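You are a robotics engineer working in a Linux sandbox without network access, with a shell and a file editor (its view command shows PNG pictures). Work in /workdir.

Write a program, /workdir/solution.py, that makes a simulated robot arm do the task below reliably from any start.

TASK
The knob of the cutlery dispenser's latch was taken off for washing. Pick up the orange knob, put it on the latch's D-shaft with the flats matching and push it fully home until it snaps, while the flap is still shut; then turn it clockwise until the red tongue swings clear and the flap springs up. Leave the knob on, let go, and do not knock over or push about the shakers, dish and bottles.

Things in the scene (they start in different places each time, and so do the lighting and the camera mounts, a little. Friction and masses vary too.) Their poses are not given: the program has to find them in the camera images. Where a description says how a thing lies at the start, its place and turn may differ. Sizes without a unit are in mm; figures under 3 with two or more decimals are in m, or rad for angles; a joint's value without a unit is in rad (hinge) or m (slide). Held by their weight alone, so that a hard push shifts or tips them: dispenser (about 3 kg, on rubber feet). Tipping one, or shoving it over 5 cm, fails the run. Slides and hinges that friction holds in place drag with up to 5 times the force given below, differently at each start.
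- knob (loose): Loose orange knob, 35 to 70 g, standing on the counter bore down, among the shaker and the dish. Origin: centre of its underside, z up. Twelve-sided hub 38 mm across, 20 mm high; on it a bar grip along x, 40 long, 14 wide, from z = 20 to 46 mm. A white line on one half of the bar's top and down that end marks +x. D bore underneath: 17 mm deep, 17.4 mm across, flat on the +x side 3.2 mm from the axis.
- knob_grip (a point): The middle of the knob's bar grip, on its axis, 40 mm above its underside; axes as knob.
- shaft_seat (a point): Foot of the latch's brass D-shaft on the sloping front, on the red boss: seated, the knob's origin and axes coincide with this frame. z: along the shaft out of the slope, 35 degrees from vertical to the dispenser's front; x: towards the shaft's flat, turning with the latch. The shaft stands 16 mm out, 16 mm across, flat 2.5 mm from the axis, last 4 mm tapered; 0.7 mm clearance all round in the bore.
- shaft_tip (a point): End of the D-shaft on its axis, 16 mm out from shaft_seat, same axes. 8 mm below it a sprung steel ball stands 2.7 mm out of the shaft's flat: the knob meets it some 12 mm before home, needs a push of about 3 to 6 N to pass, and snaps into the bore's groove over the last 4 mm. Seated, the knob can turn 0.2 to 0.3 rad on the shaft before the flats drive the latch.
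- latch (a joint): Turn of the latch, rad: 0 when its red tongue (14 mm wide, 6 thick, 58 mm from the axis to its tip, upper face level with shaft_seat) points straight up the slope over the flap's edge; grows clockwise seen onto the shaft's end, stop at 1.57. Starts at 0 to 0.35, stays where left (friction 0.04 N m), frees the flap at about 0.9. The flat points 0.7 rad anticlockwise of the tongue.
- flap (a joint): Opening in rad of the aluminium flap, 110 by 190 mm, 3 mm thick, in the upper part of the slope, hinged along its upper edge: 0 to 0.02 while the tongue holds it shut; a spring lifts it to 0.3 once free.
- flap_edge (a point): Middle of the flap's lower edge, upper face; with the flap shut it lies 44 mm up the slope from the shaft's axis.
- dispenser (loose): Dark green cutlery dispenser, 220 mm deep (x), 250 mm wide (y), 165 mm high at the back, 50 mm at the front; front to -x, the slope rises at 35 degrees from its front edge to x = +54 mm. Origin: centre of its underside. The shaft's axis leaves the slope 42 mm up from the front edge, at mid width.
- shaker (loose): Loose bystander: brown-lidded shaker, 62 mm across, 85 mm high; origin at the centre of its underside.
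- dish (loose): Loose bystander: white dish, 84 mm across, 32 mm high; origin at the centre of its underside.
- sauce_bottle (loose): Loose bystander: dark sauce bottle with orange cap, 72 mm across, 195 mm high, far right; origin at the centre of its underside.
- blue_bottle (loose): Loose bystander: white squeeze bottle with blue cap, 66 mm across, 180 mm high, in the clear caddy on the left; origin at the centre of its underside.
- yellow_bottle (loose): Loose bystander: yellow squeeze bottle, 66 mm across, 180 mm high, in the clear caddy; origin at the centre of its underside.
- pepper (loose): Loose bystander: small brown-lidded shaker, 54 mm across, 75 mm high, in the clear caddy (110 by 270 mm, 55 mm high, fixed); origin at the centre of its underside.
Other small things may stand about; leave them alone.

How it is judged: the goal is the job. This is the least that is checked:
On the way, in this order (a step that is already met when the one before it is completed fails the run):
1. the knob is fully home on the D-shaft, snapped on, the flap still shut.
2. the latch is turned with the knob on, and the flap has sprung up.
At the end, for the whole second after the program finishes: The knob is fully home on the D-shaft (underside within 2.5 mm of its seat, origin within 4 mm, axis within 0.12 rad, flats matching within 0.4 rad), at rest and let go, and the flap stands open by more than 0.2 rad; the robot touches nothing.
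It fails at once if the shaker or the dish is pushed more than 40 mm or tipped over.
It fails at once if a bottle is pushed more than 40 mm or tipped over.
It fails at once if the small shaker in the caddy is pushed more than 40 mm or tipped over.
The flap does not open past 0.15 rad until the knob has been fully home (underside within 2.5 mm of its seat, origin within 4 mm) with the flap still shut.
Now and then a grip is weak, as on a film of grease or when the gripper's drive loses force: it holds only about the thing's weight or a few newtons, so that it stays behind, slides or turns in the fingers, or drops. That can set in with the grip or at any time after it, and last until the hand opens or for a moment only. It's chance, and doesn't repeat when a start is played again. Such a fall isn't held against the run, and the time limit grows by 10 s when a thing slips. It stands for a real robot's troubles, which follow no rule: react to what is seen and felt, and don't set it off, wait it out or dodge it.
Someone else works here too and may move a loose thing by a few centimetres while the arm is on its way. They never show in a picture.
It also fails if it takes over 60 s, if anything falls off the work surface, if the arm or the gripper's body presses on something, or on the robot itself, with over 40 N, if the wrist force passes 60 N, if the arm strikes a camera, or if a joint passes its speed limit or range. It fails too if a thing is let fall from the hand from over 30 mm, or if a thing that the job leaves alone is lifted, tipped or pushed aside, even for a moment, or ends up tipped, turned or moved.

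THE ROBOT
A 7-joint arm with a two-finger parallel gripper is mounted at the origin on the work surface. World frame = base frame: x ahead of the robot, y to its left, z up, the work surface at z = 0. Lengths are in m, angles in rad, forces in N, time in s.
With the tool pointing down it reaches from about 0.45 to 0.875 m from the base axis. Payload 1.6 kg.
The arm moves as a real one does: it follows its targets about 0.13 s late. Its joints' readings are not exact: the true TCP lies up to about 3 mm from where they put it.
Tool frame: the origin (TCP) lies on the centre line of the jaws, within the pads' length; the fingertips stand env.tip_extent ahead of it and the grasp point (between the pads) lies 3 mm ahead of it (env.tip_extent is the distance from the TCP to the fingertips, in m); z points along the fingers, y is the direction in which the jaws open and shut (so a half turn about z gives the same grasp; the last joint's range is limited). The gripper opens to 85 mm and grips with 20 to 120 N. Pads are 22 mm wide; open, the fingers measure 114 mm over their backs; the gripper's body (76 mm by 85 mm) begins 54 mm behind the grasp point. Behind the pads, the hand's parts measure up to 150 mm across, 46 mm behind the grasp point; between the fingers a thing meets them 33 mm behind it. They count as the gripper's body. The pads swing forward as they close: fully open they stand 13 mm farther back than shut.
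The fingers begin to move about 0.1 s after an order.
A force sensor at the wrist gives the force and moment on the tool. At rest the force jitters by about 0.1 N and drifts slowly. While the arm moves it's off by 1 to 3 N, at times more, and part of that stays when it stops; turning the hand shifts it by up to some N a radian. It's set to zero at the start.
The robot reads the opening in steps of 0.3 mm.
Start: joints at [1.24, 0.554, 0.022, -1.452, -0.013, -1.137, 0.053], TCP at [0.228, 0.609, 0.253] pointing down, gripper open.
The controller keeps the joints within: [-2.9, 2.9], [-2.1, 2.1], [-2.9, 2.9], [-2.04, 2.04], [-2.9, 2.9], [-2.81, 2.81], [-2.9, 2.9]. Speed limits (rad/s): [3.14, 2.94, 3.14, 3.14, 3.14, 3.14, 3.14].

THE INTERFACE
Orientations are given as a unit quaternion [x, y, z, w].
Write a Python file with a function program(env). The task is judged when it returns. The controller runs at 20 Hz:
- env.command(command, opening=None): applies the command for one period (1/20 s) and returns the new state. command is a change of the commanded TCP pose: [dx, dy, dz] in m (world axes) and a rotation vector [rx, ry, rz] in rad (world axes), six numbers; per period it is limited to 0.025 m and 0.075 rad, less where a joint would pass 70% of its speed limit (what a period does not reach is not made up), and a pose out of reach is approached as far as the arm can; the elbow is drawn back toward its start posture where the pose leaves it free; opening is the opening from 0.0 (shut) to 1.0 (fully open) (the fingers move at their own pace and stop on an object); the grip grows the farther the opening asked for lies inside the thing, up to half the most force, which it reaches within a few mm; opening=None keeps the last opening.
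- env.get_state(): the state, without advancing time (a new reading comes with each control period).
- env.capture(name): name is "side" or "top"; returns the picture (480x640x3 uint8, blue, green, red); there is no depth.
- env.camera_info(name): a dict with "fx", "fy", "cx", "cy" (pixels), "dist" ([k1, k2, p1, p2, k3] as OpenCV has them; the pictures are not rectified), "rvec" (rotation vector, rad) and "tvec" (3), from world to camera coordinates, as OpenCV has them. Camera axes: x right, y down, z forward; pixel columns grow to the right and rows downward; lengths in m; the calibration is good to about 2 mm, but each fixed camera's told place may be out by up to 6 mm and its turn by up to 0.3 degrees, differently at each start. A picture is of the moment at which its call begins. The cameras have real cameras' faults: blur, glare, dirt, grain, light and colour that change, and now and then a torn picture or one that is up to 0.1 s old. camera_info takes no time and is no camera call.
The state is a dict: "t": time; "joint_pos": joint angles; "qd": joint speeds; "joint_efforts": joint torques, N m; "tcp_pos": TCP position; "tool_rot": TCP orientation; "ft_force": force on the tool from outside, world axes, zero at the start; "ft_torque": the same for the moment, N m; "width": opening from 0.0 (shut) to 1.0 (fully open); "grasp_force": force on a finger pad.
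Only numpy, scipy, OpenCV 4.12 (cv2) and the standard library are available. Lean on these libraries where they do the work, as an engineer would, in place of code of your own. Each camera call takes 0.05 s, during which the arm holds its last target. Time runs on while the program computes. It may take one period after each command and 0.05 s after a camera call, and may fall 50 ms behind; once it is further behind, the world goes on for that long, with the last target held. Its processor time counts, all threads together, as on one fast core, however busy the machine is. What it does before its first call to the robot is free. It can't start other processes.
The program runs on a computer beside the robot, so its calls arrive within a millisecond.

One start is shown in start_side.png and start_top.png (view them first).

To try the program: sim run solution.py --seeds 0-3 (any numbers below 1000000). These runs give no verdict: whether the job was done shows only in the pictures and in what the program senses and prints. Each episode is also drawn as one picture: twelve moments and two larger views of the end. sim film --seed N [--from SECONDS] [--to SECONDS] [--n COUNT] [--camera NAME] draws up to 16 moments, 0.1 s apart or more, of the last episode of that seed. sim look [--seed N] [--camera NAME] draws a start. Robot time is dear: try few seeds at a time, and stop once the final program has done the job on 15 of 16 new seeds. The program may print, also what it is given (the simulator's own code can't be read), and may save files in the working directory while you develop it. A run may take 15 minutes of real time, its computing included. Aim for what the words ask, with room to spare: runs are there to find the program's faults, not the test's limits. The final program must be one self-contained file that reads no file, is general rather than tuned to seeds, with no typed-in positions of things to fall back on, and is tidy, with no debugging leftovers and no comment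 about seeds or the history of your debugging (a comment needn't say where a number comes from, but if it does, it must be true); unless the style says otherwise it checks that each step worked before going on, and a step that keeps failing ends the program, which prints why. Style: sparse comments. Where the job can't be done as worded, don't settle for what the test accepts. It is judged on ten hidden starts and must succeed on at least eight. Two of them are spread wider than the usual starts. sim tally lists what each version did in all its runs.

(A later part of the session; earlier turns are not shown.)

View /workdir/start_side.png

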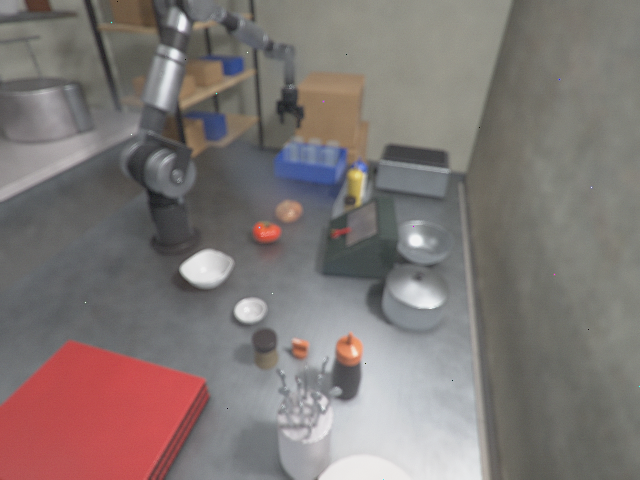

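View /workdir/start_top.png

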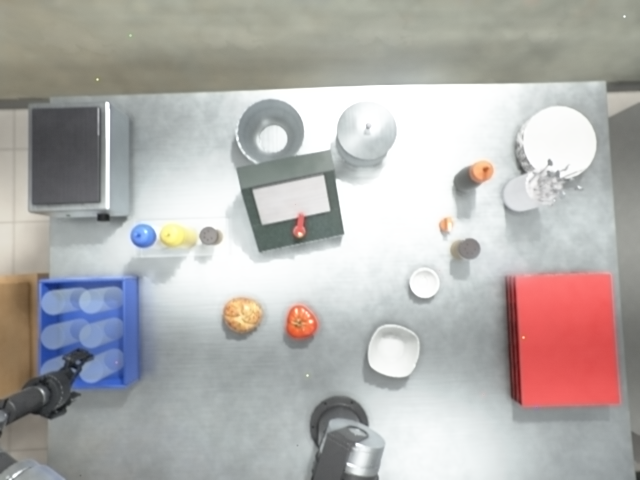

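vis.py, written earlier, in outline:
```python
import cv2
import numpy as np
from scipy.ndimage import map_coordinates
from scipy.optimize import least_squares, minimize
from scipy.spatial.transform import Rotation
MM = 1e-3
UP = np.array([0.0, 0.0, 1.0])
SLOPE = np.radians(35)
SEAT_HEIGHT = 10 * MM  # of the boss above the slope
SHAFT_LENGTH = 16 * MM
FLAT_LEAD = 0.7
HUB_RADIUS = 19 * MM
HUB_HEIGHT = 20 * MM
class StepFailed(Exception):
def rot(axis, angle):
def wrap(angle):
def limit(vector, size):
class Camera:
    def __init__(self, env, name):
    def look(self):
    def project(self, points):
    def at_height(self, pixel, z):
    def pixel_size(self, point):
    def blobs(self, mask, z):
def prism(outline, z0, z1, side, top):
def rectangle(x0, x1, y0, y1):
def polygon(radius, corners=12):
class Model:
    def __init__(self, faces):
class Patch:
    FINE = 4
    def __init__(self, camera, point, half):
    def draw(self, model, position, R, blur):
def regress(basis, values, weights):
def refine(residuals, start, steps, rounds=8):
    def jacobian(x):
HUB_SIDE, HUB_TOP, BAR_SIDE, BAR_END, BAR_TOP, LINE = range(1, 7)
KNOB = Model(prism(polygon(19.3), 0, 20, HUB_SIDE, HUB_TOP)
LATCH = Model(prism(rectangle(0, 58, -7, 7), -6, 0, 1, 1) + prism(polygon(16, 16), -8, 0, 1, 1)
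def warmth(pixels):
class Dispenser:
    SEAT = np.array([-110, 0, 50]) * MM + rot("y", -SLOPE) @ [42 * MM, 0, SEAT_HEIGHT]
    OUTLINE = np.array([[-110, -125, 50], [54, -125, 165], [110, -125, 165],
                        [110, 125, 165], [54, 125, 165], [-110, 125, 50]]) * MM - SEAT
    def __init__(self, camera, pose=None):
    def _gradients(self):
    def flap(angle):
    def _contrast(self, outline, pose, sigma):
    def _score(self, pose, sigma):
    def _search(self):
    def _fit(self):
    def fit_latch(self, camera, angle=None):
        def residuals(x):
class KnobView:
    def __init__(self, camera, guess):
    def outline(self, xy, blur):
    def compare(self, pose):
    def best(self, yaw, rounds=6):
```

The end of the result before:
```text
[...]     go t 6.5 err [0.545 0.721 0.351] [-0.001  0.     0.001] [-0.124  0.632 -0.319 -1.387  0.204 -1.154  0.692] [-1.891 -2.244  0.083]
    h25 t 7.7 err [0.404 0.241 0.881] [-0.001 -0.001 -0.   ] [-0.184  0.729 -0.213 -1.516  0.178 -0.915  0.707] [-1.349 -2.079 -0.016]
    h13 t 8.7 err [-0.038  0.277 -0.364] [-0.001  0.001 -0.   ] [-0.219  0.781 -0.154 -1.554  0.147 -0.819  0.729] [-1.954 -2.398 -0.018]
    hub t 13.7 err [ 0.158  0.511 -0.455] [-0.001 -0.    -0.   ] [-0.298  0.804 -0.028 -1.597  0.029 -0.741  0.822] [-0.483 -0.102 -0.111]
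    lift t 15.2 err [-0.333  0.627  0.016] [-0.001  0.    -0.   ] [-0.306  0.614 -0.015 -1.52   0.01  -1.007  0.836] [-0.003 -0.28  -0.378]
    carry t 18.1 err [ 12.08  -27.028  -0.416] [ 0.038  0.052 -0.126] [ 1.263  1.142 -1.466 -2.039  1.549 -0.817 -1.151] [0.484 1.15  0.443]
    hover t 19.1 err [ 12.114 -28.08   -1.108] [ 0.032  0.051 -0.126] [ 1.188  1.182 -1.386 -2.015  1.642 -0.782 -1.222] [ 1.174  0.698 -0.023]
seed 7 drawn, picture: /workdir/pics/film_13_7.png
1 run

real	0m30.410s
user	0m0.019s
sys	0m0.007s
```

```bash
cd /workdir; cat > a1.py <<'E'
import pickle,numpy as np,cv2
from vis import *
np.set_printoptions(precision=2,suppress=True,linewidth=200)
D=pickle.load(open('data/exp.pkl','rb'));p=D['log'][0][3]['tcp_pos'].copy()
for i,(tag,c,o,s) in enumerate(D['log']):
    p+=c[:3]
    if tag in('close','hub','close2','slide') or (tag in('axial',) and i%2==0):print(tag,'%.2f'%s['t'],p*1e3,(s['tcp_pos']-p)*1e3,s['ft_force'],s['ft_torque']*10,'w %.1f g %.1f'%(s['width']*85,s['grasp_force']))
    if tag=='carry' and i%3==0:print(tag,s['tcp_pos'],(s['tcp_pos']-p)*1e3,s['joint_pos'],s['qd'])
class E:
    def camera_info(s,n):return D['info'][n]
T={'top':[],'side':[]}
for n,tag,s,im in D['ims'][6::3]:
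    u=Camera(E(),n).project(s['tcp_pos']).astype(int)
    T[n].append(cv2.resize(cv2.getRectSubPix(im,(110,110),(float(u[0]),float(u[1]))),(480,480),interpolation=cv2.INTER_CUBIC))
cv2.imwrite('z.png',np.vstack([np.hstack(T[n][i:i+4]) for i in(0,4) for n in T]))
E
python3 a1.py
```

View /workdir/z.png

View /workdir/pics/film_13_7.png

```text
close 10.38 [ 605.93 -227.8    48.  ] [0.17 0.38 0.34] [-2.25 -2.34 -0.17] [-0.53  0.62 -0.38] w 40.1 g 0.0
close 10.43 [ 605.93 -227.8    48.  ] [0.17 0.41 0.33] [-1.96 -2.22 -0.31] [-0.54  0.53 -0.38] w 40.1 g 0.0
close 10.47 [ 605.93 -227.8    48.  ] [0.17 0.42 0.32] [-2.1  -2.19 -0.5 ] [-0.57  0.63 -0.37] w 34.1 g 0.0
close 10.53 [ 605.93 -227.8    48.  ] [0.18 0.46 0.32] [-2.   -2.43 -0.32] [-0.54  0.55 -0.37] w 26.7 g 0.0
close 10.57 [ 605.93 -227.8    48.  ] [0.19 0.49 0.33] [-2.18 -2.32 -0.28] [-0.49  0.5  -0.44] w 19.4 g 0.0
close 10.62 [ 605.93 -227.8    48.  ] [0.33 0.41 0.56] [-4.82 -1.54  6.93] [ 0.47  4.11 -0.38] w 12.5 g 61.2
close 10.68 [ 605.93 -227.8    48.  ] [0.49 0.33 0.69] [-1.65 -2.39  0.14] [-0.72  0.21 -0.39] w 12.5 g 61.2
close 10.72 [ 605.93 -227.8    48.  ] [0.3  0.42 0.59] [-2.47 -2.16  0.79] [-0.53  0.27 -0.41] w 12.5 g 61.3
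close 10.78 [ 605.93 -227.8    48.  ] [0.31 0.41 0.58] [-2.21 -2.14  1.77] [-0.11  0.96 -0.49] w 12.5 g 61.5
close 10.82 [ 605.93 -227.8    48.  ] [0.31 0.41 0.57] [-1.94 -2.1   2.1 ] [-0.    0.97 -0.45] w 12.5 g 61.5
close 10.88 [ 605.93 -227.8    48.  ] [0.32 0.41 0.57] [-2.05 -2.17  1.98] [ 0.01  0.82 -0.47] w 12.5 g 61.5
close 10.93 [ 605.93 -227.8    48.  ] [0.32 0.41 0.57] [-2.12 -1.79  2.27] [ 0.06  0.85 -0.39] w 12.5 g 61.5
close 10.97 [ 605.93 -227.8    48.  ] [0.32 0.41 0.57] [-2.05 -1.94  2.53] [ 0.16  0.91 -0.29] w 12.5 g 61.5
close 11.03 [ 605.93 -227.8    48.  ] [0.32 0.41 0.57] [-1.99 -1.99  2.55] [ 0.18  0.89 -0.51] w 12.5 g 61.5
close 11.07 [ 605.93 -227.8    48.  ] [0.32 0.41 0.57] [-1.84 -1.79  2.79] [ 0.29  0.86 -0.43] w 12.5 g 61.6
close 11.43 [ 605.93 -227.8    48.  ] [0.33 0.41 0.56] [-1.91 -1.59  4.16] [ 0.62  0.81 -0.42] w 12.5 g 61.8
close 11.47 [ 605.93 -227.8    48.  ] [0.33 0.41 0.55] [-1.77 -1.57  4.94] [ 1.06  0.93 -0.48] w 12.5 g 61.9
close 11.53 [ 605.93 -227.8    48.  ] [0.13 0.43 0.32] [-1.97 -2.55 -0.07] [-0.55  0.45 -0.37] w 18.0 g 0.0
close 11.57 [ 605.93 -227.8    48.  ] [-0.14  0.49  0.07] [-1.93 -2.61 -0.27] [-0.65  0.56 -0.36] w 19.1 g 0.0
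close 11.62 [ 605.93 -227.8    48.  ] [-0.24  0.51 -0.09] [-1.65 -2.74  0.17] [-0.68  0.34 -0.47] w 19.1 g 0.0
close 11.68 [ 605.93 -227.8    48.  ] [-0.22  0.5  -0.11] [-1.79 -2.8   0.08] [-0.69  0.42 -0.48] w 19.1 g 0.0
close 11.72 [ 605.93 -227.8    48.  ] [-0.1   0.45 -0.04] [-1.96 -2.95 -0.23] [-0.61  0.38 -0.34] w 19.1 g 0.0
close 11.78 [ 605.93 -227.8    48.  ] [-0.02  0.42  0.07] [-1.97 -2.54 -0.13] [-0.61  0.43 -0.41] w 19.1 g 0.0
close 11.82 [ 605.93 -227.8    48.  ] [0.04 0.4  0.18] [-1.74 -2.66 -0.28] [-0.67  0.42 -0.48] w 19.1 g 0.0
hub 11.88 [ 605.93 -227.8    48.  ] [0.09 0.39 0.27] [-2.02 -2.35 -0.05] [-0.58  0.46 -0.35] w 19.1 g 0.0
hub 11.93 [ 605.93 -227.8    48.  ] [0.12 0.39 0.32] [-1.55 -2.49 -0.12] [-0.65  0.56 -0.36] w 19.1 g 0.0
hub 11.97 [ 605.93 -227.8    48.  ] [0.14 0.4  0.36] [-1.72 -2.33 -0.27] [-0.68  0.56 -0.36] w 19.1 g 0.0
hub 12.03 [ 605.93 -227.8    47.4 ] [0.16 0.4  0.97] [-1.64 -2.44  0.  ] [-0.65  0.45 -0.52] w 19.1 g 0.0
hub 12.07 [ 605.93 -227.8    46.8 ] [0.21 0.39 1.48] [-1.82 -2.39 -0.21] [-0.64  0.5  -0.38] w 19.1 g 0.0
hub 12.12 [ 605.93 -227.8    46.2 ] [0.29 0.38 1.92] [-1.74 -2.67  0.24] [-0.6   0.49 -0.43] w 19.1 g 0.0
hub 12.18 [ 605.93 -227.8    45.6 ] [0.39 0.36 2.34] [-2.1  -2.58 -0.4 ] [-0.66  0.53 -0.44] w 19.1 g 0.0
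hub 12.22 [ 605.93 -227.8    45.  ] [0.52 0.32 2.76] [-1.69 -2.49 -0.11] [-0.69  0.48 -0.48] w 19.1 g 0.0
hub 12.28 [ 605.93 -227.8    44.4 ] [0.63 0.29 3.04] [-1.35 -2.72 -0.13] [-0.65  0.49 -0.35] w 19.1 g 0.0
hub 12.32 [ 605.93 -227.8    43.8 ] [0.64 0.28 3.06] [-1.86 -2.36 -0.08] [-0.63  0.5  -0.45] w 19.1 g 0.0
hub 12.38 [ 605.93 -227.8    43.2 ] [0.57 0.31 2.88] [-2.13 -2.13  0.07] [-0.6   0.56 -0.47] w 19.1 g 0.0
hub 12.43 [ 605.93 -227.8    42.6 ] [0.46 0.34 2.63] [-2.07 -2.65 -0.2 ] [-0.52  0.56 -0.4 ] w 19.1 g 0.0
hub 12.47 [ 605.93 -227.8    42.  ] [0.36 0.38 2.38] [-2.52 -2.85  0.22] [-0.7   0.6  -0.38] w 19.1 g 0.0
hub 12.53 [ 605.93 -227.8    41.4 ] [0.29 0.4  2.18] [-2.14 -2.65 -0.09] [-0.59  0.59 -0.43] w 19.1 g 0.0
hub 12.57 [ 605.93 -227.8    40.8 ] [0.25 0.41 2.05] [-2.14 -2.54 -0.03] [-0.48  0.6  -0.42] w 19.1 g 0.0
hub 12.62 [ 605.93 -227.8    40.2 ] [0.29 0.34 2.45] [-4.24  1.34 17.93] [ 5.04  5.88 -0.37] w 19.1 g 9.0
hub 12.68 [ 605.93 -227.8    40.2 ] [0.32 0.34 2.43] [-5.51  1.48 19.96] [ 4.84  8.19 -0.32] w 19.1 g 9.9
hub 12.72 [ 605.93 -227.8    40.2 ] [0.39 0.29 2.42] [-5.51  1.39 21.86] [ 5.35  8.5  -0.32] w 19.1 g 10.7
hub 12.78 [ 605.93 -227.8    40.2 ] [0.44 0.24 2.41] [-6.    1.46 23.63] [ 6.02  9.29 -0.32] w 19.1 g 11.8
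hub 12.82 [ 605.93 -227.8    40.2 ] [0.5  0.2  2.39] [-6.55  1.91 26.11] [ 6.68 10.12 -0.36] w 19.1 g 13.0
hub 12.88 [ 605.93 -227.8    40.2 ] [0.56 0.16 2.38] [-6.7   2.37 27.82] [ 7.22 10.88 -0.32] w 19.1 g 13.9
hub 12.93 [ 605.93 -227.8    40.2 ] [0.62 0.12 2.39] [-6.51  1.82 25.8 ] [ 6.39 10.32 -0.35] w 19.1 g 12.9
hub 12.97 [ 605.93 -227.8    40.2 ] [0.68 0.07 2.39] [-6.6   1.9  25.61] [ 6.22 10.29 -0.37] w 19.1 g 12.8
hub 13.03 [ 605.93 -227.8    40.2 ] [0.74 0.03 2.4 ] [-6.61  1.67 25.38] [ 6.11 10.2  -0.29] w 19.1 g 12.6
hub 13.07 [ 605.96 -227.8    40.33] [ 0.77 -0.01  2.27] [-6.34  1.37 24.57] [ 5.8  10.06 -0.43] w 19.1 g 12.3
hub 13.12 [ 606.04 -227.8    40.68] [ 0.7  -0.02  1.92] [-6.37  1.41 24.67] [ 5.73  9.86 -0.3 ] w 19.1 g 12.3
hub 13.18 [ 606.16 -227.79   41.18] [ 0.58 -0.03  1.44] [-5.74  0.79 22.14] [ 4.79  8.98 -0.3 ] w 19.1 g 11.0
hub 13.22 [ 606.3  -227.79   41.75] [ 0.44 -0.03  0.89] [-5.64  0.41 19.02] [ 3.75  7.95 -0.42] w 19.1 g 9.5
hub 13.28 [ 606.43 -227.78   42.32] [ 0.3  -0.03  0.34] [-5.03 -0.19 15.6 ] [ 2.66  7.2  -0.37] w 19.1 g 7.8
hub 13.32 [ 606.55 -227.78   42.81] [ 0.19 -0.03 -0.13] [-4.15 -0.84 11.89] [ 1.49  6.28 -0.42] w 19.1 g 6.0
hub 13.38 [ 606.63 -227.77   43.16] [ 0.14 -0.04 -0.45] [-3.61 -1.88  8.18] [ 0.12  4.38 -0.41] w 19.1 g 4.0
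hub 13.43 [ 606.67 -227.77   43.3 ] [ 0.14 -0.05 -0.56] [-3.61 -1.74  6.11] [-0.38  4.07 -0.36] w 19.1 g 3.0
hub 13.47 [ 606.67 -227.77   43.3 ] [ 0.19 -0.05 -0.54] [-2.87 -2.18  4.32] [-0.97  2.91 -0.41] w 19.1 g 2.1
hub 13.53 [ 606.67 -227.77   43.3 ] [ 0.24 -0.04 -0.54] [-2.84 -2.37  3.82] [-1.19  2.64 -0.34] w 19.1 g 1.9
hub 13.57 [ 606.67 -227.77   43.3 ] [ 0.26 -0.02 -0.52] [-2.29 -2.67  2.74] [-1.67  1.63 -0.3 ] w 19.1 g 1.3
hub 13.62 [ 606.67 -227.77   43.3 ] [ 0.28  0.09 -0.5 ] [-1.91 -2.47  1.44] [-1.49  0.8  -0.39] w 19.1 g 0.7
hub 13.68 [ 606.67 -227.77   43.3 ] [ 0.25  0.29 -0.48] [-1.8  -2.87  0.56] [-1.04  0.48 -0.33] w 19.1 g 0.3
hub 13.72 [ 606.67 -227.77   43.3 ] [ 0.16  0.51 -0.45] [-2.25 -2.49 -0.26] [-0.61  0.5  -0.38] w 19.1 g 0.0
close2 13.78 [ 606.67 -227.77   43.3 ] [ 0.09  0.65 -0.39] [-2.   -2.18 -0.07] [-0.56  0.53 -0.34] w 19.1 g 0.0
close2 13.82 [ 606.67 -227.77   43.3 ] [ 0.1   0.67 -0.27] [-1.99 -2.3  -0.16] [-0.63  0.56 -0.45] w 19.1 g 0.0
close2 13.88 [ 606.67 -227.77   43.3 ] [ 0.13  0.62 -0.08] [-3.41 -0.31 11.54] [ 1.88  1.86 -0.39] w 13.4 g 29.6
close2 13.93 [ 606.67 -227.77   43.3 ] [0.11 0.58 0.14] [-1.99 -2.72 -0.69] [-0.62  0.51 -0.39] w 12.8 g 60.8
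close2 13.97 [ 606.67 -227.77   43.3 ] [0.12 0.56 0.21] [-1.93 -2.28 -0.6 ] [-0.58  0.51 -0.37] w 12.8 g 60.8
close2 14.03 [ 606.67 -227.77   43.3 ] [0.11 0.55 0.22] [-2.01 -1.93 -0.56] [-0.57  0.44 -0.41] w 12.8 g 60.8
close2 14.07 [ 606.67 -227.77   43.3 ] [0.1  0.53 0.21] [-2.06 -2.55 -0.47] [-0.56  0.51 -0.36] w 12.8 g 60.8
close2 14.12 [ 606.67 -227.77   43.3 ] [0.09 0.51 0.21] [-2.01 -2.19 -0.54] [-0.54  0.55 -0.42] w 12.8 g 60.8
close2 14.18 [ 606.67 -227.77   43.3 ] [0.08 0.5  0.24] [-2.04 -2.57 -0.52] [-0.59  0.61 -0.38] w 12.8 g 60.8
close2 14.22 [ 606.67 -227.77   43.3 ] [0.09 0.48 0.27] [-2.34 -2.35 -0.64] [-0.55  0.53 -0.32] w 12.8 g 60.8
close2 14.28 [ 606.67 -227.77   43.3 ] [0.09 0.47 0.31] [-2.1  -2.55 -0.5 ] [-0.61  0.64 -0.46] w 12.8 g 60.8
carry [ 0.61 -0.23  0.19] [ 0.2  -0.07 -0.12] [-0.31  0.62 -0.01 -1.52  0.01 -1.01  0.84] [ 0. -0.  0. -0. -0. -0.  0.]
carry [ 0.61 -0.23  0.19] [ 2.33 -7.15 -0.34] [-0.31  0.61 -0.01 -1.52  0.01 -1.    0.83] [ 0.04 -0.05  0.   -0.13 -0.05  0.12 -0.06]
carry [ 0.6  -0.22  0.19] [  4.12 -13.5   -0.43] [-0.29  0.6  -0.01 -1.56 -0.01 -0.97  0.82] [ 0.17 -0.16 -0.   -0.31 -0.11  0.28 -0.13]
carry [ 0.6  -0.2   0.19] [  6.76 -17.63   0.45] [-0.26  0.57 -0.01 -1.61 -0.03 -0.92  0.8 ] [ 0.26 -0.23  0.   -0.44 -0.18  0.41 -0.17]
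carry [ 0.59 -0.18  0.19] [  8.91 -21.11   0.69] [-0.21  0.53 -0.02 -1.69 -0.06 -0.85  0.77] [ 0.36 -0.27 -0.03 -0.55 -0.25  0.52 -0.19]
carry [ 0.58 -0.15  0.19] [ 10.22 -24.59   1.02] [-0.15  0.49 -0.02 -1.78 -0.1  -0.77  0.74] [ 0.46 -0.29 -0.06 -0.61 -0.33  0.6  -0.15]
carry [ 0.57 -0.12  0.19] [ 11.19 -27.     1.33] [-0.07  0.44 -0.04 -1.87 -0.16 -0.67  0.72] [ 0.58 -0.28 -0.12 -0.63 -0.43  0.64 -0.08]
carry [ 0.55 -0.08  0.19] [ 11.83 -28.23   1.67] [ 0.03  0.4  -0.07 -1.96 -0.23 -0.58  0.71] [ 0.83 -0.21 -0.35 -0.57 -0.42  0.66 -0.08]
carry [ 0.54 -0.05  0.19] [ 12.13 -27.5    2.25] [ 0.22  0.39 -0.2  -2.02 -0.22 -0.48  0.64] [ 1.83  0.15 -1.6  -0.2   0.79  0.64 -1.03]
carry [ 0.53 -0.01  0.18] [ 10.76 -29.91   0.8 ] [ 0.52  0.45 -0.48 -2.04 -0.01 -0.39  0.4 ] [ 1.97  0.53 -1.8  -0.03  1.82  0.45 -1.88]
carry [0.51 0.02 0.18] [ 10.62 -31.18  -1.1 ] [ 0.77  0.53 -0.71 -2.04  0.29 -0.34  0.08] [ 1.36  0.54 -1.23 -0.01  2.03  0.17 -2.07]
carry [0.5  0.04 0.18] [ 11.61 -34.35  -1.27] [ 0.94  0.61 -0.87 -2.04  0.59 -0.34 -0.24] [ 0.97  0.53 -0.98 -0.    2.06 -0.06 -2.1 ]
carry [0.49 0.07 0.18] [ 11.03 -37.2   -1.65] [ 1.07  0.7  -1.01 -2.04  0.91 -0.38 -0.57] [ 0.77  0.71 -1.03 -0.    2.13 -0.51 -2.09]
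carry [0.48 0.08 0.18] [  7.15 -39.65  -3.8 ] [ 1.17  0.85 -1.2  -2.04  1.23 -0.52 -0.88] [ 0.51  1.41 -1.52 -0.    2.1  -1.6  -1.71]
carry [0.48 0.09 0.18] [  9.07 -44.34  -4.2 ] [ 1.23  1.08 -1.4  -2.04  1.47 -0.74 -1.07] [ 0.24  1.11 -0.82  0.    0.86 -0.88 -0.69]
carry [0.48 0.11 0.18] [ 11.13 -33.93  -5.31] [ 1.25  1.15 -1.46 -2.04  1.53 -0.81 -1.14] [ 0.13  0.05 -0.1   0.    0.18 -0.14 -0.19]
carry [0.48 0.11 0.18] [ 11.69 -27.35  -1.6 ] [ 1.26  1.14 -1.46 -2.04  1.55 -0.82 -1.15] [ 0.01 -0.04 -0.02 -0.    0.03 -0.02 -0.03]
carry [0.48 0.11 0.18] [ 12.08 -27.03  -0.42] [ 1.26  1.14 -1.47 -2.04  1.55 -0.82 -1.15] [ 0.    0.   -0.01 -0.    0.01 -0.   -0.  ]
axial 19.48 [494.44 137.43 143.72] [ 12.21 -27.59  -1.2 ] [-0.69 -1.19 -0.04] [ 0.74  3.89 -0.14] w 12.8 g 60.8
axial 19.57 [494.44 137.43 143.72] [ 12.23 -27.58  -1.19] [-0.56 -1.11  0.13] [ 0.72  3.9  -0.15] w 12.8 g 60.8
axial 19.68 [495.12 137.32 142.73] [ 11.64 -27.38  -0.27] [-1.02 -0.85 -0.01] [ 0.7   3.88 -0.16] w 12.8 g 60.8
axial 19.77 [495.8  137.22 141.75] [ 11.34 -26.49   0.21] [-1.23 -1.61 -0.07] [ 0.73  3.79 -0.12] w 12.8 g 60.8
axial 19.88 [496.48 137.11 140.77] [ 11.27 -25.96   0.46] [-0.48 -0.81  0.23] [ 0.74  3.92 -0.22] w 12.8 g 60.8
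axial 19.98 [497.16 137.   139.79] [ 11.29 -26.21   0.44] [-0.99 -1.33  0.04] [ 0.77  3.91 -0.16] w 12.8 g 60.8
axial 20.07 [497.84 136.89 138.8 ] [ 11.3  -26.59   0.23] [-0.55 -1.25  0.7 ] [ 0.81  3.75 -0.23] w 12.8 g 60.8
axial 20.18 [498.52 136.78 137.82] [ 11.32 -26.88   0.09] [-0.29 -1.    0.82] [ 0.75  3.85 -0.18] w 12.8 g 60.8
axial 20.27 [499.19 136.67 136.84] [ 11.34 -27.03   0.03] [-0.73 -0.7   0.17] [ 0.75  3.88 -0.19] w 12.8 g 60.8
axial 20.38 [499.87 136.56 135.85] [ 11.35 -27.1    0.02] [-0.94 -1.19  0.04] [ 0.7   3.89 -0.16] w 12.8 g 60.8
axial 20.48 [500.55 136.46 134.87] [ 11.35 -27.13   0.01] [-1.6  -1.28  0.51] [ 0.69  3.79 -0.12] w 12.8 g 60.8
axial 20.57 [501.23 136.35 133.89] [ 11.35 -27.13   0.  ] [-0.92 -1.9   0.54] [ 0.81  3.89 -0.18] w 12.8 g 60.8
axial 20.68 [501.91 136.24 132.91] [ 11.36 -27.13  -0.  ] [-0.88 -1.41  0.48] [ 0.74  3.81 -0.17] w 12.8 g 60.8
axial 20.77 [502.59 136.13 131.92] [ 11.35 -27.13  -0.  ] [-1.02 -1.52  0.72] [ 0.78  3.82 -0.11] w 12.8 g 60.8
axial 20.88 [503.27 136.02 130.94] [ 11.35 -27.13  -0.  ] [-1.04 -1.23  0.66] [ 0.8   3.73 -0.07] w 12.8 g 60.8
axial 20.98 [503.95 135.91 129.96] [ 11.35 -27.13  -0.  ] [-0.76 -1.33  0.61] [ 0.74  3.8  -0.18] w 12.8 g 60.8
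axial 21.07 [504.63 135.81 128.97] [ 11.35 -27.13  -0.  ] [-1.16 -1.37  0.23] [ 0.76  3.95 -0.1 ] w 12.8 g 60.8
axial 21.18 [505.31 135.7  127.99] [ 11.35 -27.13  -0.  ] [-0.8  -1.4   0.52] [ 0.74  3.85 -0.18] w 12.8 g 60.8
axial 21.27 [505.99 135.59 127.01] [ 11.35 -27.13  -0.  ] [-0.96 -1.57  0.15] [ 0.73  3.89 -0.25] w 12.8 g 60.8
axial 21.38 [506.67 135.48 126.02] [ 11.35 -27.13  -0.  ] [-0.98 -0.85  0.26] [ 0.82  3.78 -0.09] w 12.8 g 60.8
axial 21.48 [507.35 135.37 125.04] [ 11.34 -27.13   0.  ] [-2.33 -1.2   1.97] [0.98 3.91 0.02] w 12.8 g 61.0
axial 21.57 [507.69 135.32 124.55] [ 11.37 -27.36   0.03] [-10.42   1.94  12.07] [5.65 7.73 2.6 ] w 12.8 g 63.0
axial 21.68 [507.69 135.32 124.55] [ 11.48 -27.43  -0.09] [-12.83   2.51  15.14] [6.65 9.31 3.18] w 12.8 g 63.6
axial 21.77 [507.69 135.32 124.55] [ 11.49 -27.42  -0.1 ] [-13.37   2.32  15.28] [6.02 9.5  2.66] w 12.8 g 63.6
axial 21.88 [507.69 135.32 124.55] [ 11.49 -27.41  -0.1 ] [-13.46   2.27  15.42] [5.86 9.76 2.63] w 12.8 g 63.6
slide 22.27 [507.69 135.32 124.55] [ 11.5  -27.41  -0.1 ] [-13.39   2.32  15.32] [5.71 9.76 2.6 ] w 12.8 g 63.6
slide 22.32 [507.69 135.32 124.55] [ 11.5  -27.41  -0.1 ] [-13.41   2.11  15.26] [5.8  9.66 2.54] w 12.8 g 63.6
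slide 22.38 [507.69 135.32 124.55] [ 11.49 -27.41  -0.1 ] [-13.39   2.35  15.42] [5.68 9.7  2.58] w 12.8 g 63.6
slide 22.43 [507.69 135.32 124.55] [ 11.49 -27.41  -0.1 ] [-13.14   2.13  15.5 ] [5.76 9.77 2.62] w 12.8 g 63.6
slide 22.48 [507.69 135.32 124.55] [ 11.49 -27.41  -0.1 ] [-13.59   2.33  15.42] [5.74 9.66 2.55] w 12.8 g 63.6
slide 22.52 [507.69 135.32 124.55] [ 11.49 -27.41  -0.1 ] [-13.46   2.15  15.48] [5.78 9.72 2.59] w 12.8 g 63.6
slide 22.57 [507.69 135.32 124.55] [ 11.49 -27.41  -0.1 ] [-13.43   2.18  15.37] [5.83 9.68 2.58] w 12.8 g 63.6
slide 22.62 [507.69 135.32 124.55] [ 11.49 -27.41  -0.1 ] [-13.55   2.35  15.47] [5.76 9.77 2.54] w 12.8 g 63.6
slide 22.68 [507.69 135.32 124.55] [ 11.5  -27.41  -0.1 ] [-13.37   2.16  15.71] [5.8  9.71 2.58] w 12.8 g 63.6
slide 22.73 [507.69 135.32 124.55] [ 11.49 -27.41  -0.1 ] [-13.44   2.25  15.53] [5.7  9.59 2.55] w 12.8 g 63.6
slide 22.77 [507.69 135.32 124.55] [ 11.49 -27.41  -0.1 ] [-13.22   2.39  15.47] [5.77 9.72 2.65] w 12.8 g 63.6
slide 22.82 [507.69 135.32 124.55] [ 11.49 -27.41  -0.1 ] [-13.44   2.32  15.61] [5.79 9.7  2.53] w 12.8 g 63.6
slide 22.88 [507.69 135.32 124.55] [ 11.49 -27.41  -0.1 ] [-13.31   2.28  15.44] [5.79 9.69 2.56] w 12.8 g 63.6
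slide 22.93 [507.69 135.32 124.55] [ 11.49 -27.41  -0.1 ] [-13.22   2.53  15.3 ] [5.74 9.71 2.56] w 12.8 g 63.6
slide 22.98 [507.69 135.32 124.55] [ 11.49 -27.41  -0.1 ] [-13.47   2.24  15.39] [5.78 9.71 2.57] w 12.8 g 63.6
slide 23.02 [507.69 135.32 124.55] [ 11.49 -27.41  -0.1 ] [-13.49   2.41  15.27] [5.76 9.74 2.54] w 12.8 g 63.6
```

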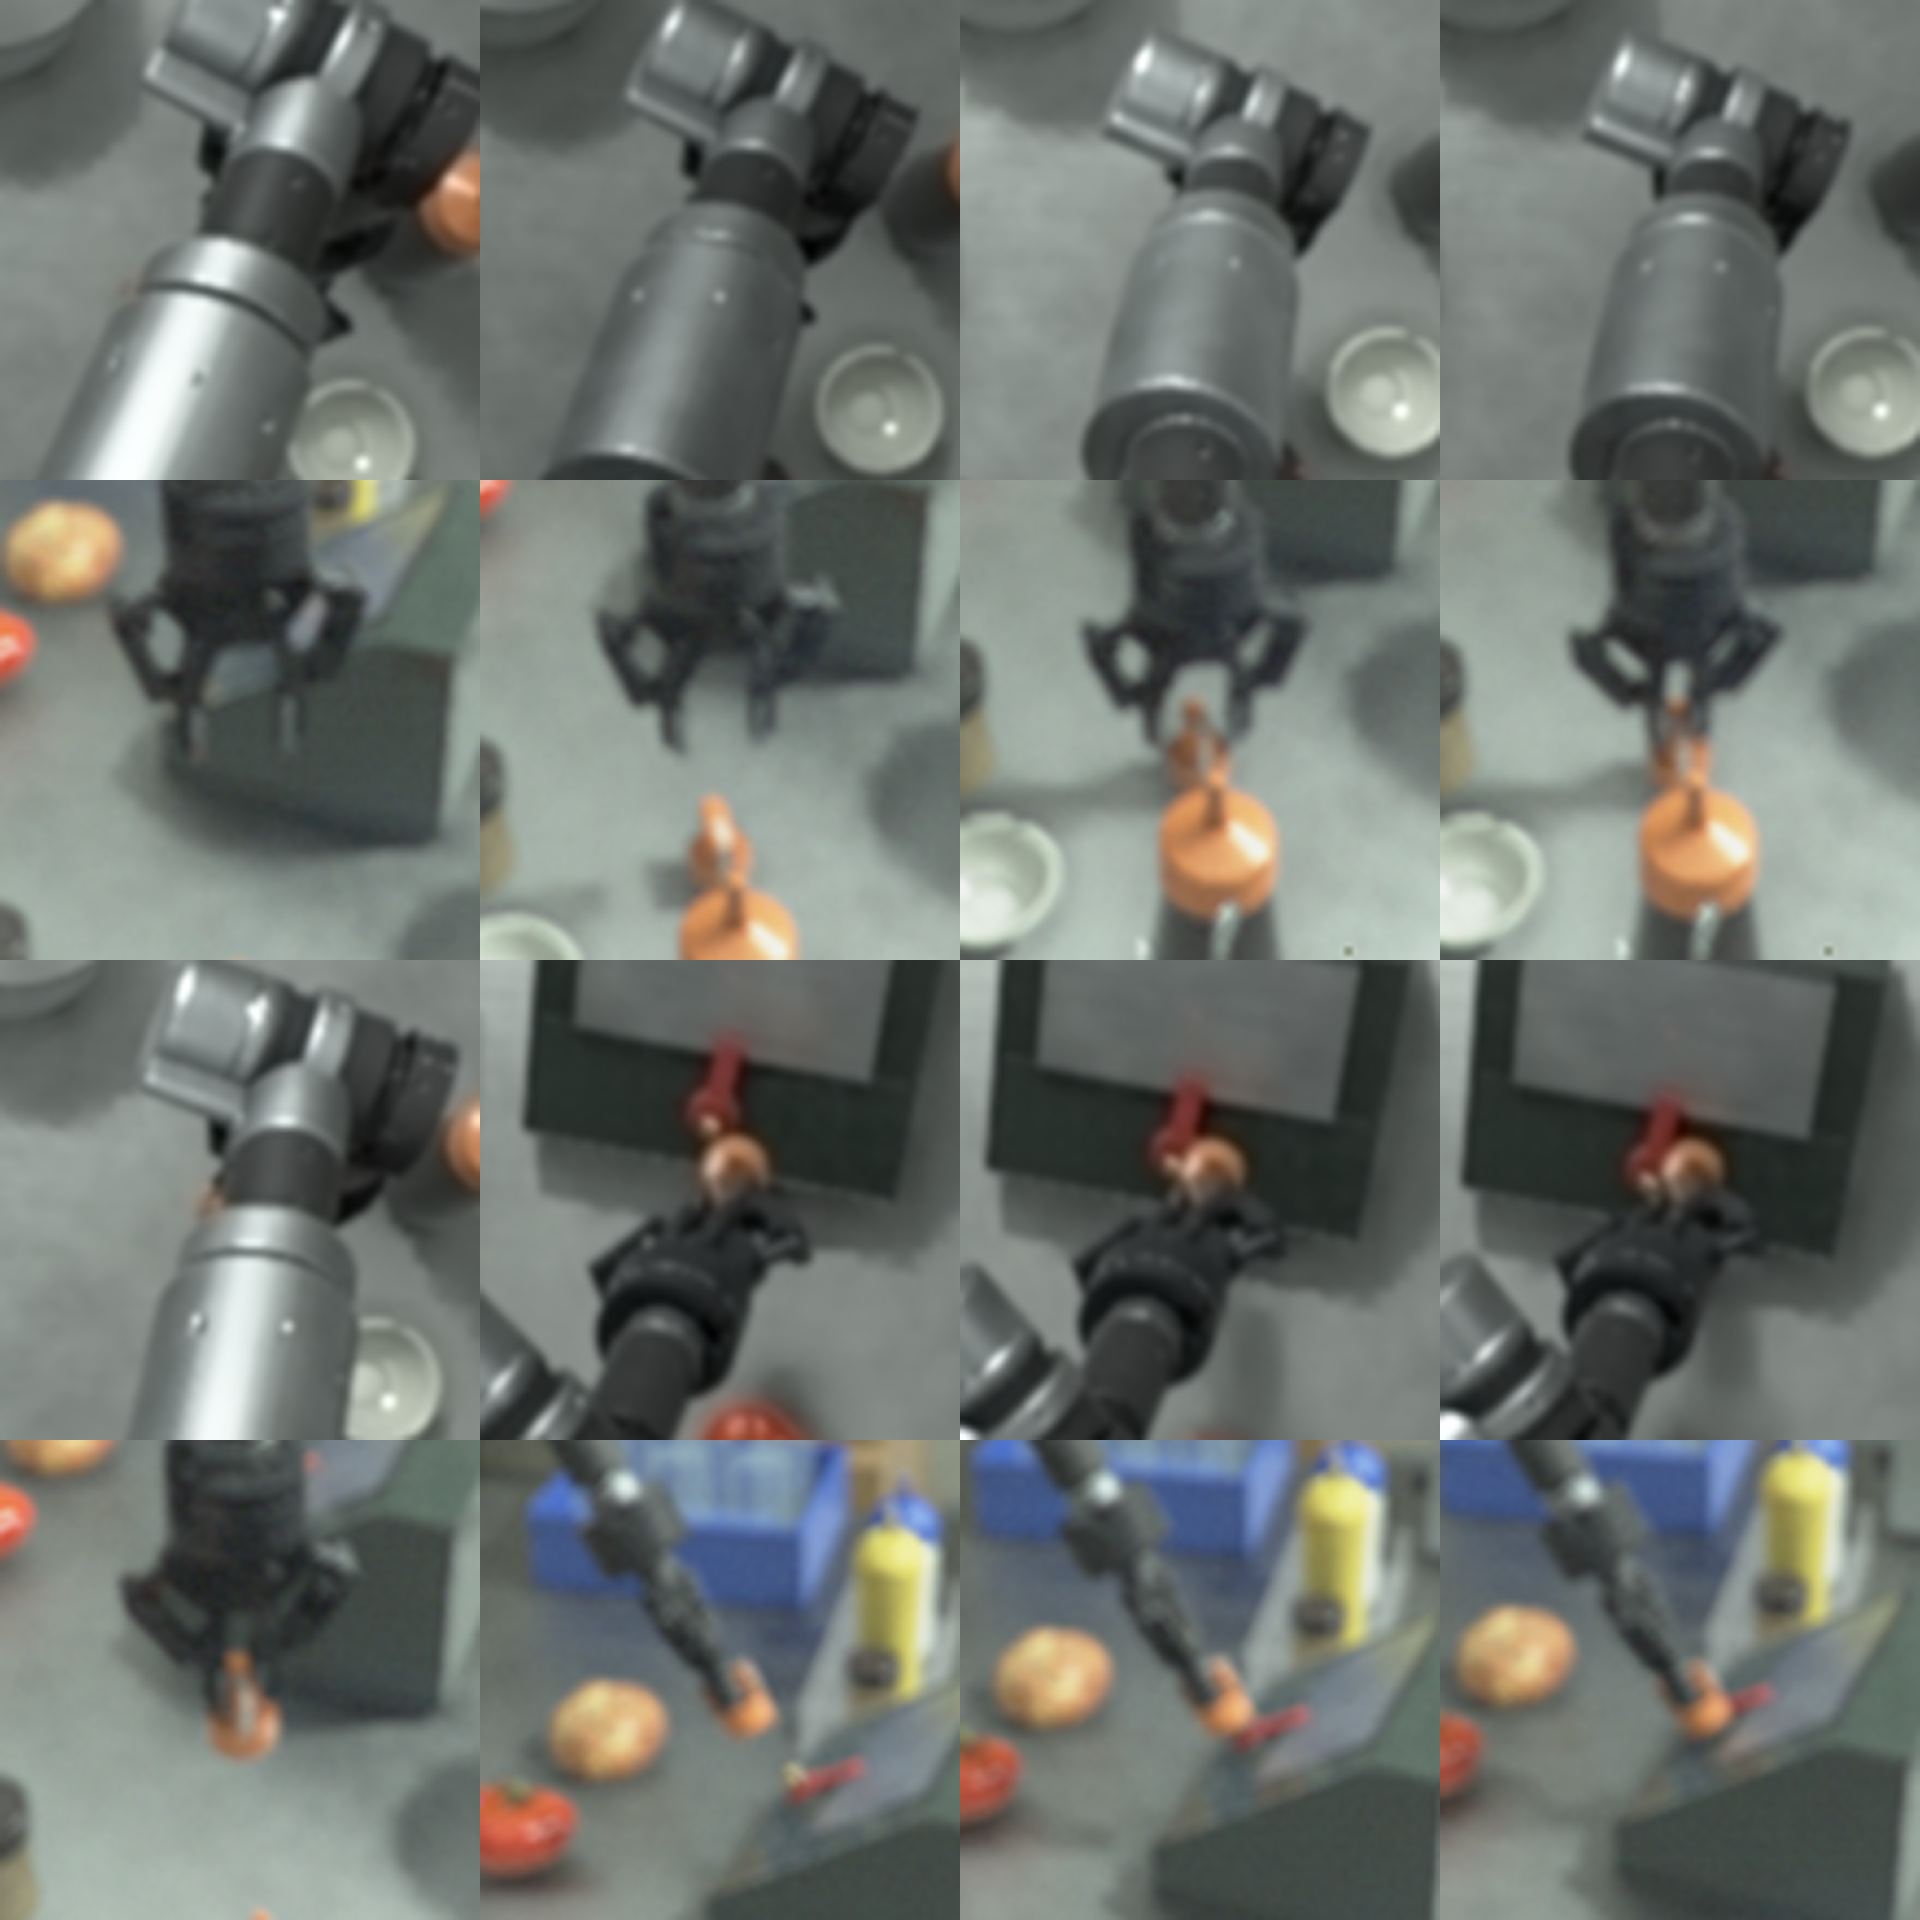

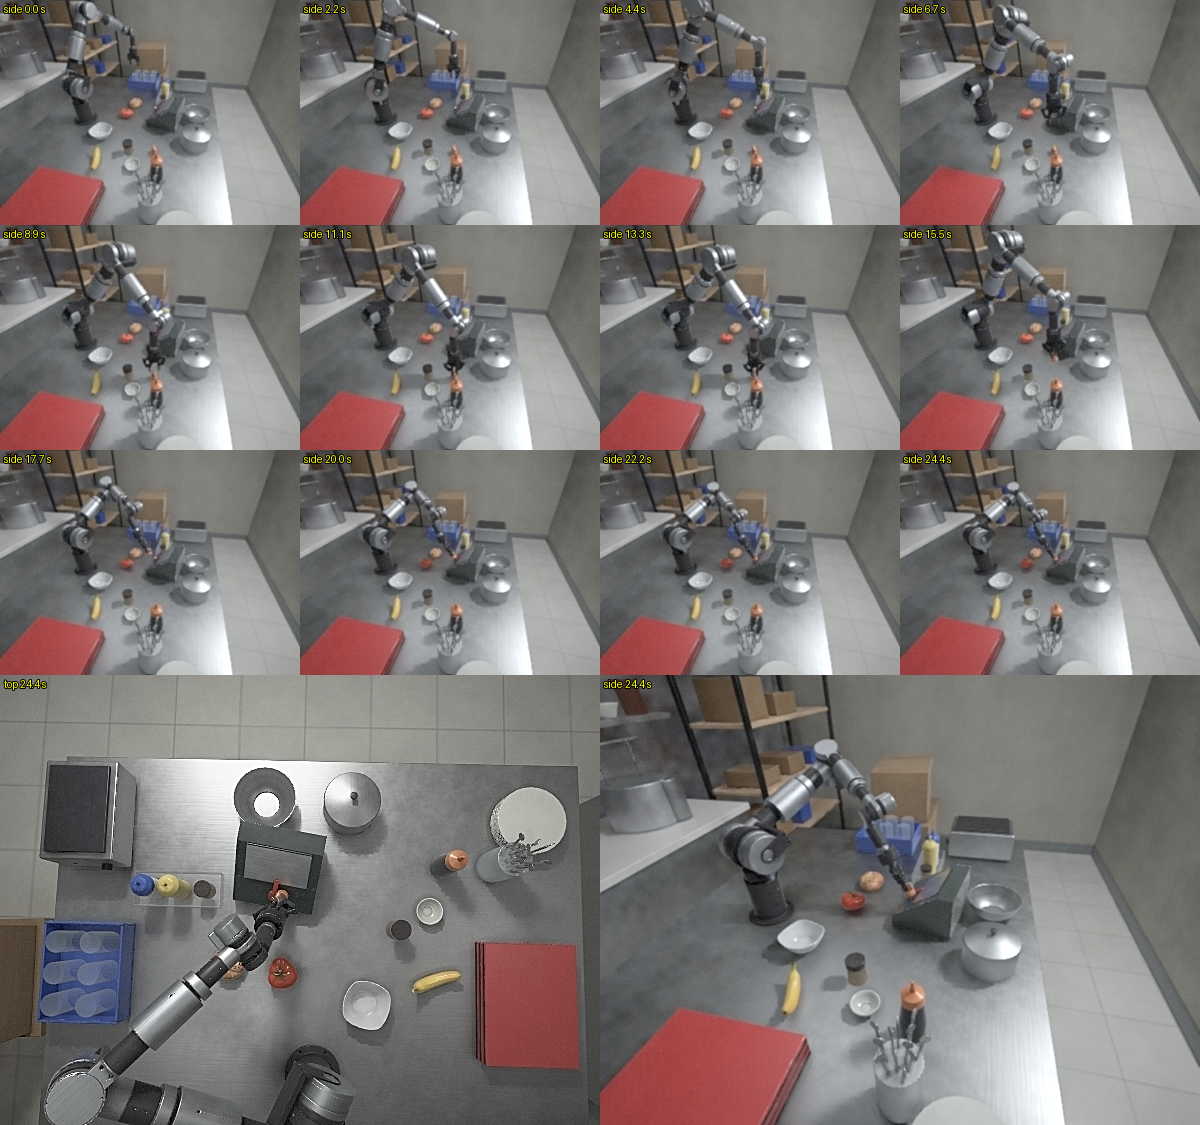

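```bash
cd /workdir; cp data/exp.pkl data/exp1.pkl; cat > kin.py <<'E'
import pickle,numpy as np
from scipy.optimize import least_squares
from scipy.spatial.transform import Rotation as Ro
np.set_printoptions(precision=4,suppress=True,linewidth=200)
L=[l[3] for l in pickle.load(open('data/exp1.pkl','rb'))['log']]
Q=np.array([s['joint_pos'] for s in L]);P=np.array([s['tcp_pos'] for s in L]);R=Ro.from_quat([s['tool_rot'] for s in L])
import itertools
best=[]
for sg in itertools.product([1,-1],repeat=7):
    r=Ro.identity(len(Q))
    for i,a in enumerate('zyzyzyz'):r=r*Ro.from_euler(a,sg[i]*Q[:,i])
    t=r.inv()*R;best.append(((t*t.mean().inv()).magnitude().mean(),sg,t.mean().as_rotvec()))
best.sort(key=lambda b:b[0]);print(best[:3]);sg=best[0][1]
r=Ro.identity(len(Q));A=[]
for i,a in enumerate('zyzyzyz'):
    r=r*Ro.from_euler(a,sg[i]*Q[:,i]);A.append(r.as_matrix())
A=np.concatenate(A,2).reshape(-1,21)
keep=[0,1,2,3,6,7,8,9,12,13,14,15,18,19,20]
x=np.zeros(21);x[keep],_,_,sv=np.linalg.lstsq(A[:,keep],P.ravel(),rcond=None);print(x.reshape(7,3),sv,np.abs(A@x-P.ravel()).max())
E
python3 kin.py
```

```text
[(np.float64(5.030934587583914e-16), (1, 1, 1, -1, 1, -1, 1), array([0.    , 0.    , 3.1414])), (np.float64(0.3751562378725818), (1, 1, 1, 1, -1, -1, -1), array([ 3.0617, -0.2049, -0.2282])), (np.float64(0.4121096646303341), (1, -1, 1, 1, 1, 1, 1), array([-0.3879, -0.2018,  3.1108]))]
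[[-0.      0.0827  0.281 ]
 [ 0.      0.      0.    ]
 [-0.     -0.0644  0.5116]
 [-0.      0.      0.    ]
 [ 0.     -0.0459  0.4173]
 [-0.      0.      0.    ]
 [ 0.      0.      0.2865]] [44.8782 43.397  37.4101 17.4422 14.2278 10.0542  7.7951  6.5532  2.8181  2.3684  1.8818  1.665   1.0626  0.713   0.4121] 9.992007221626409e-16
```

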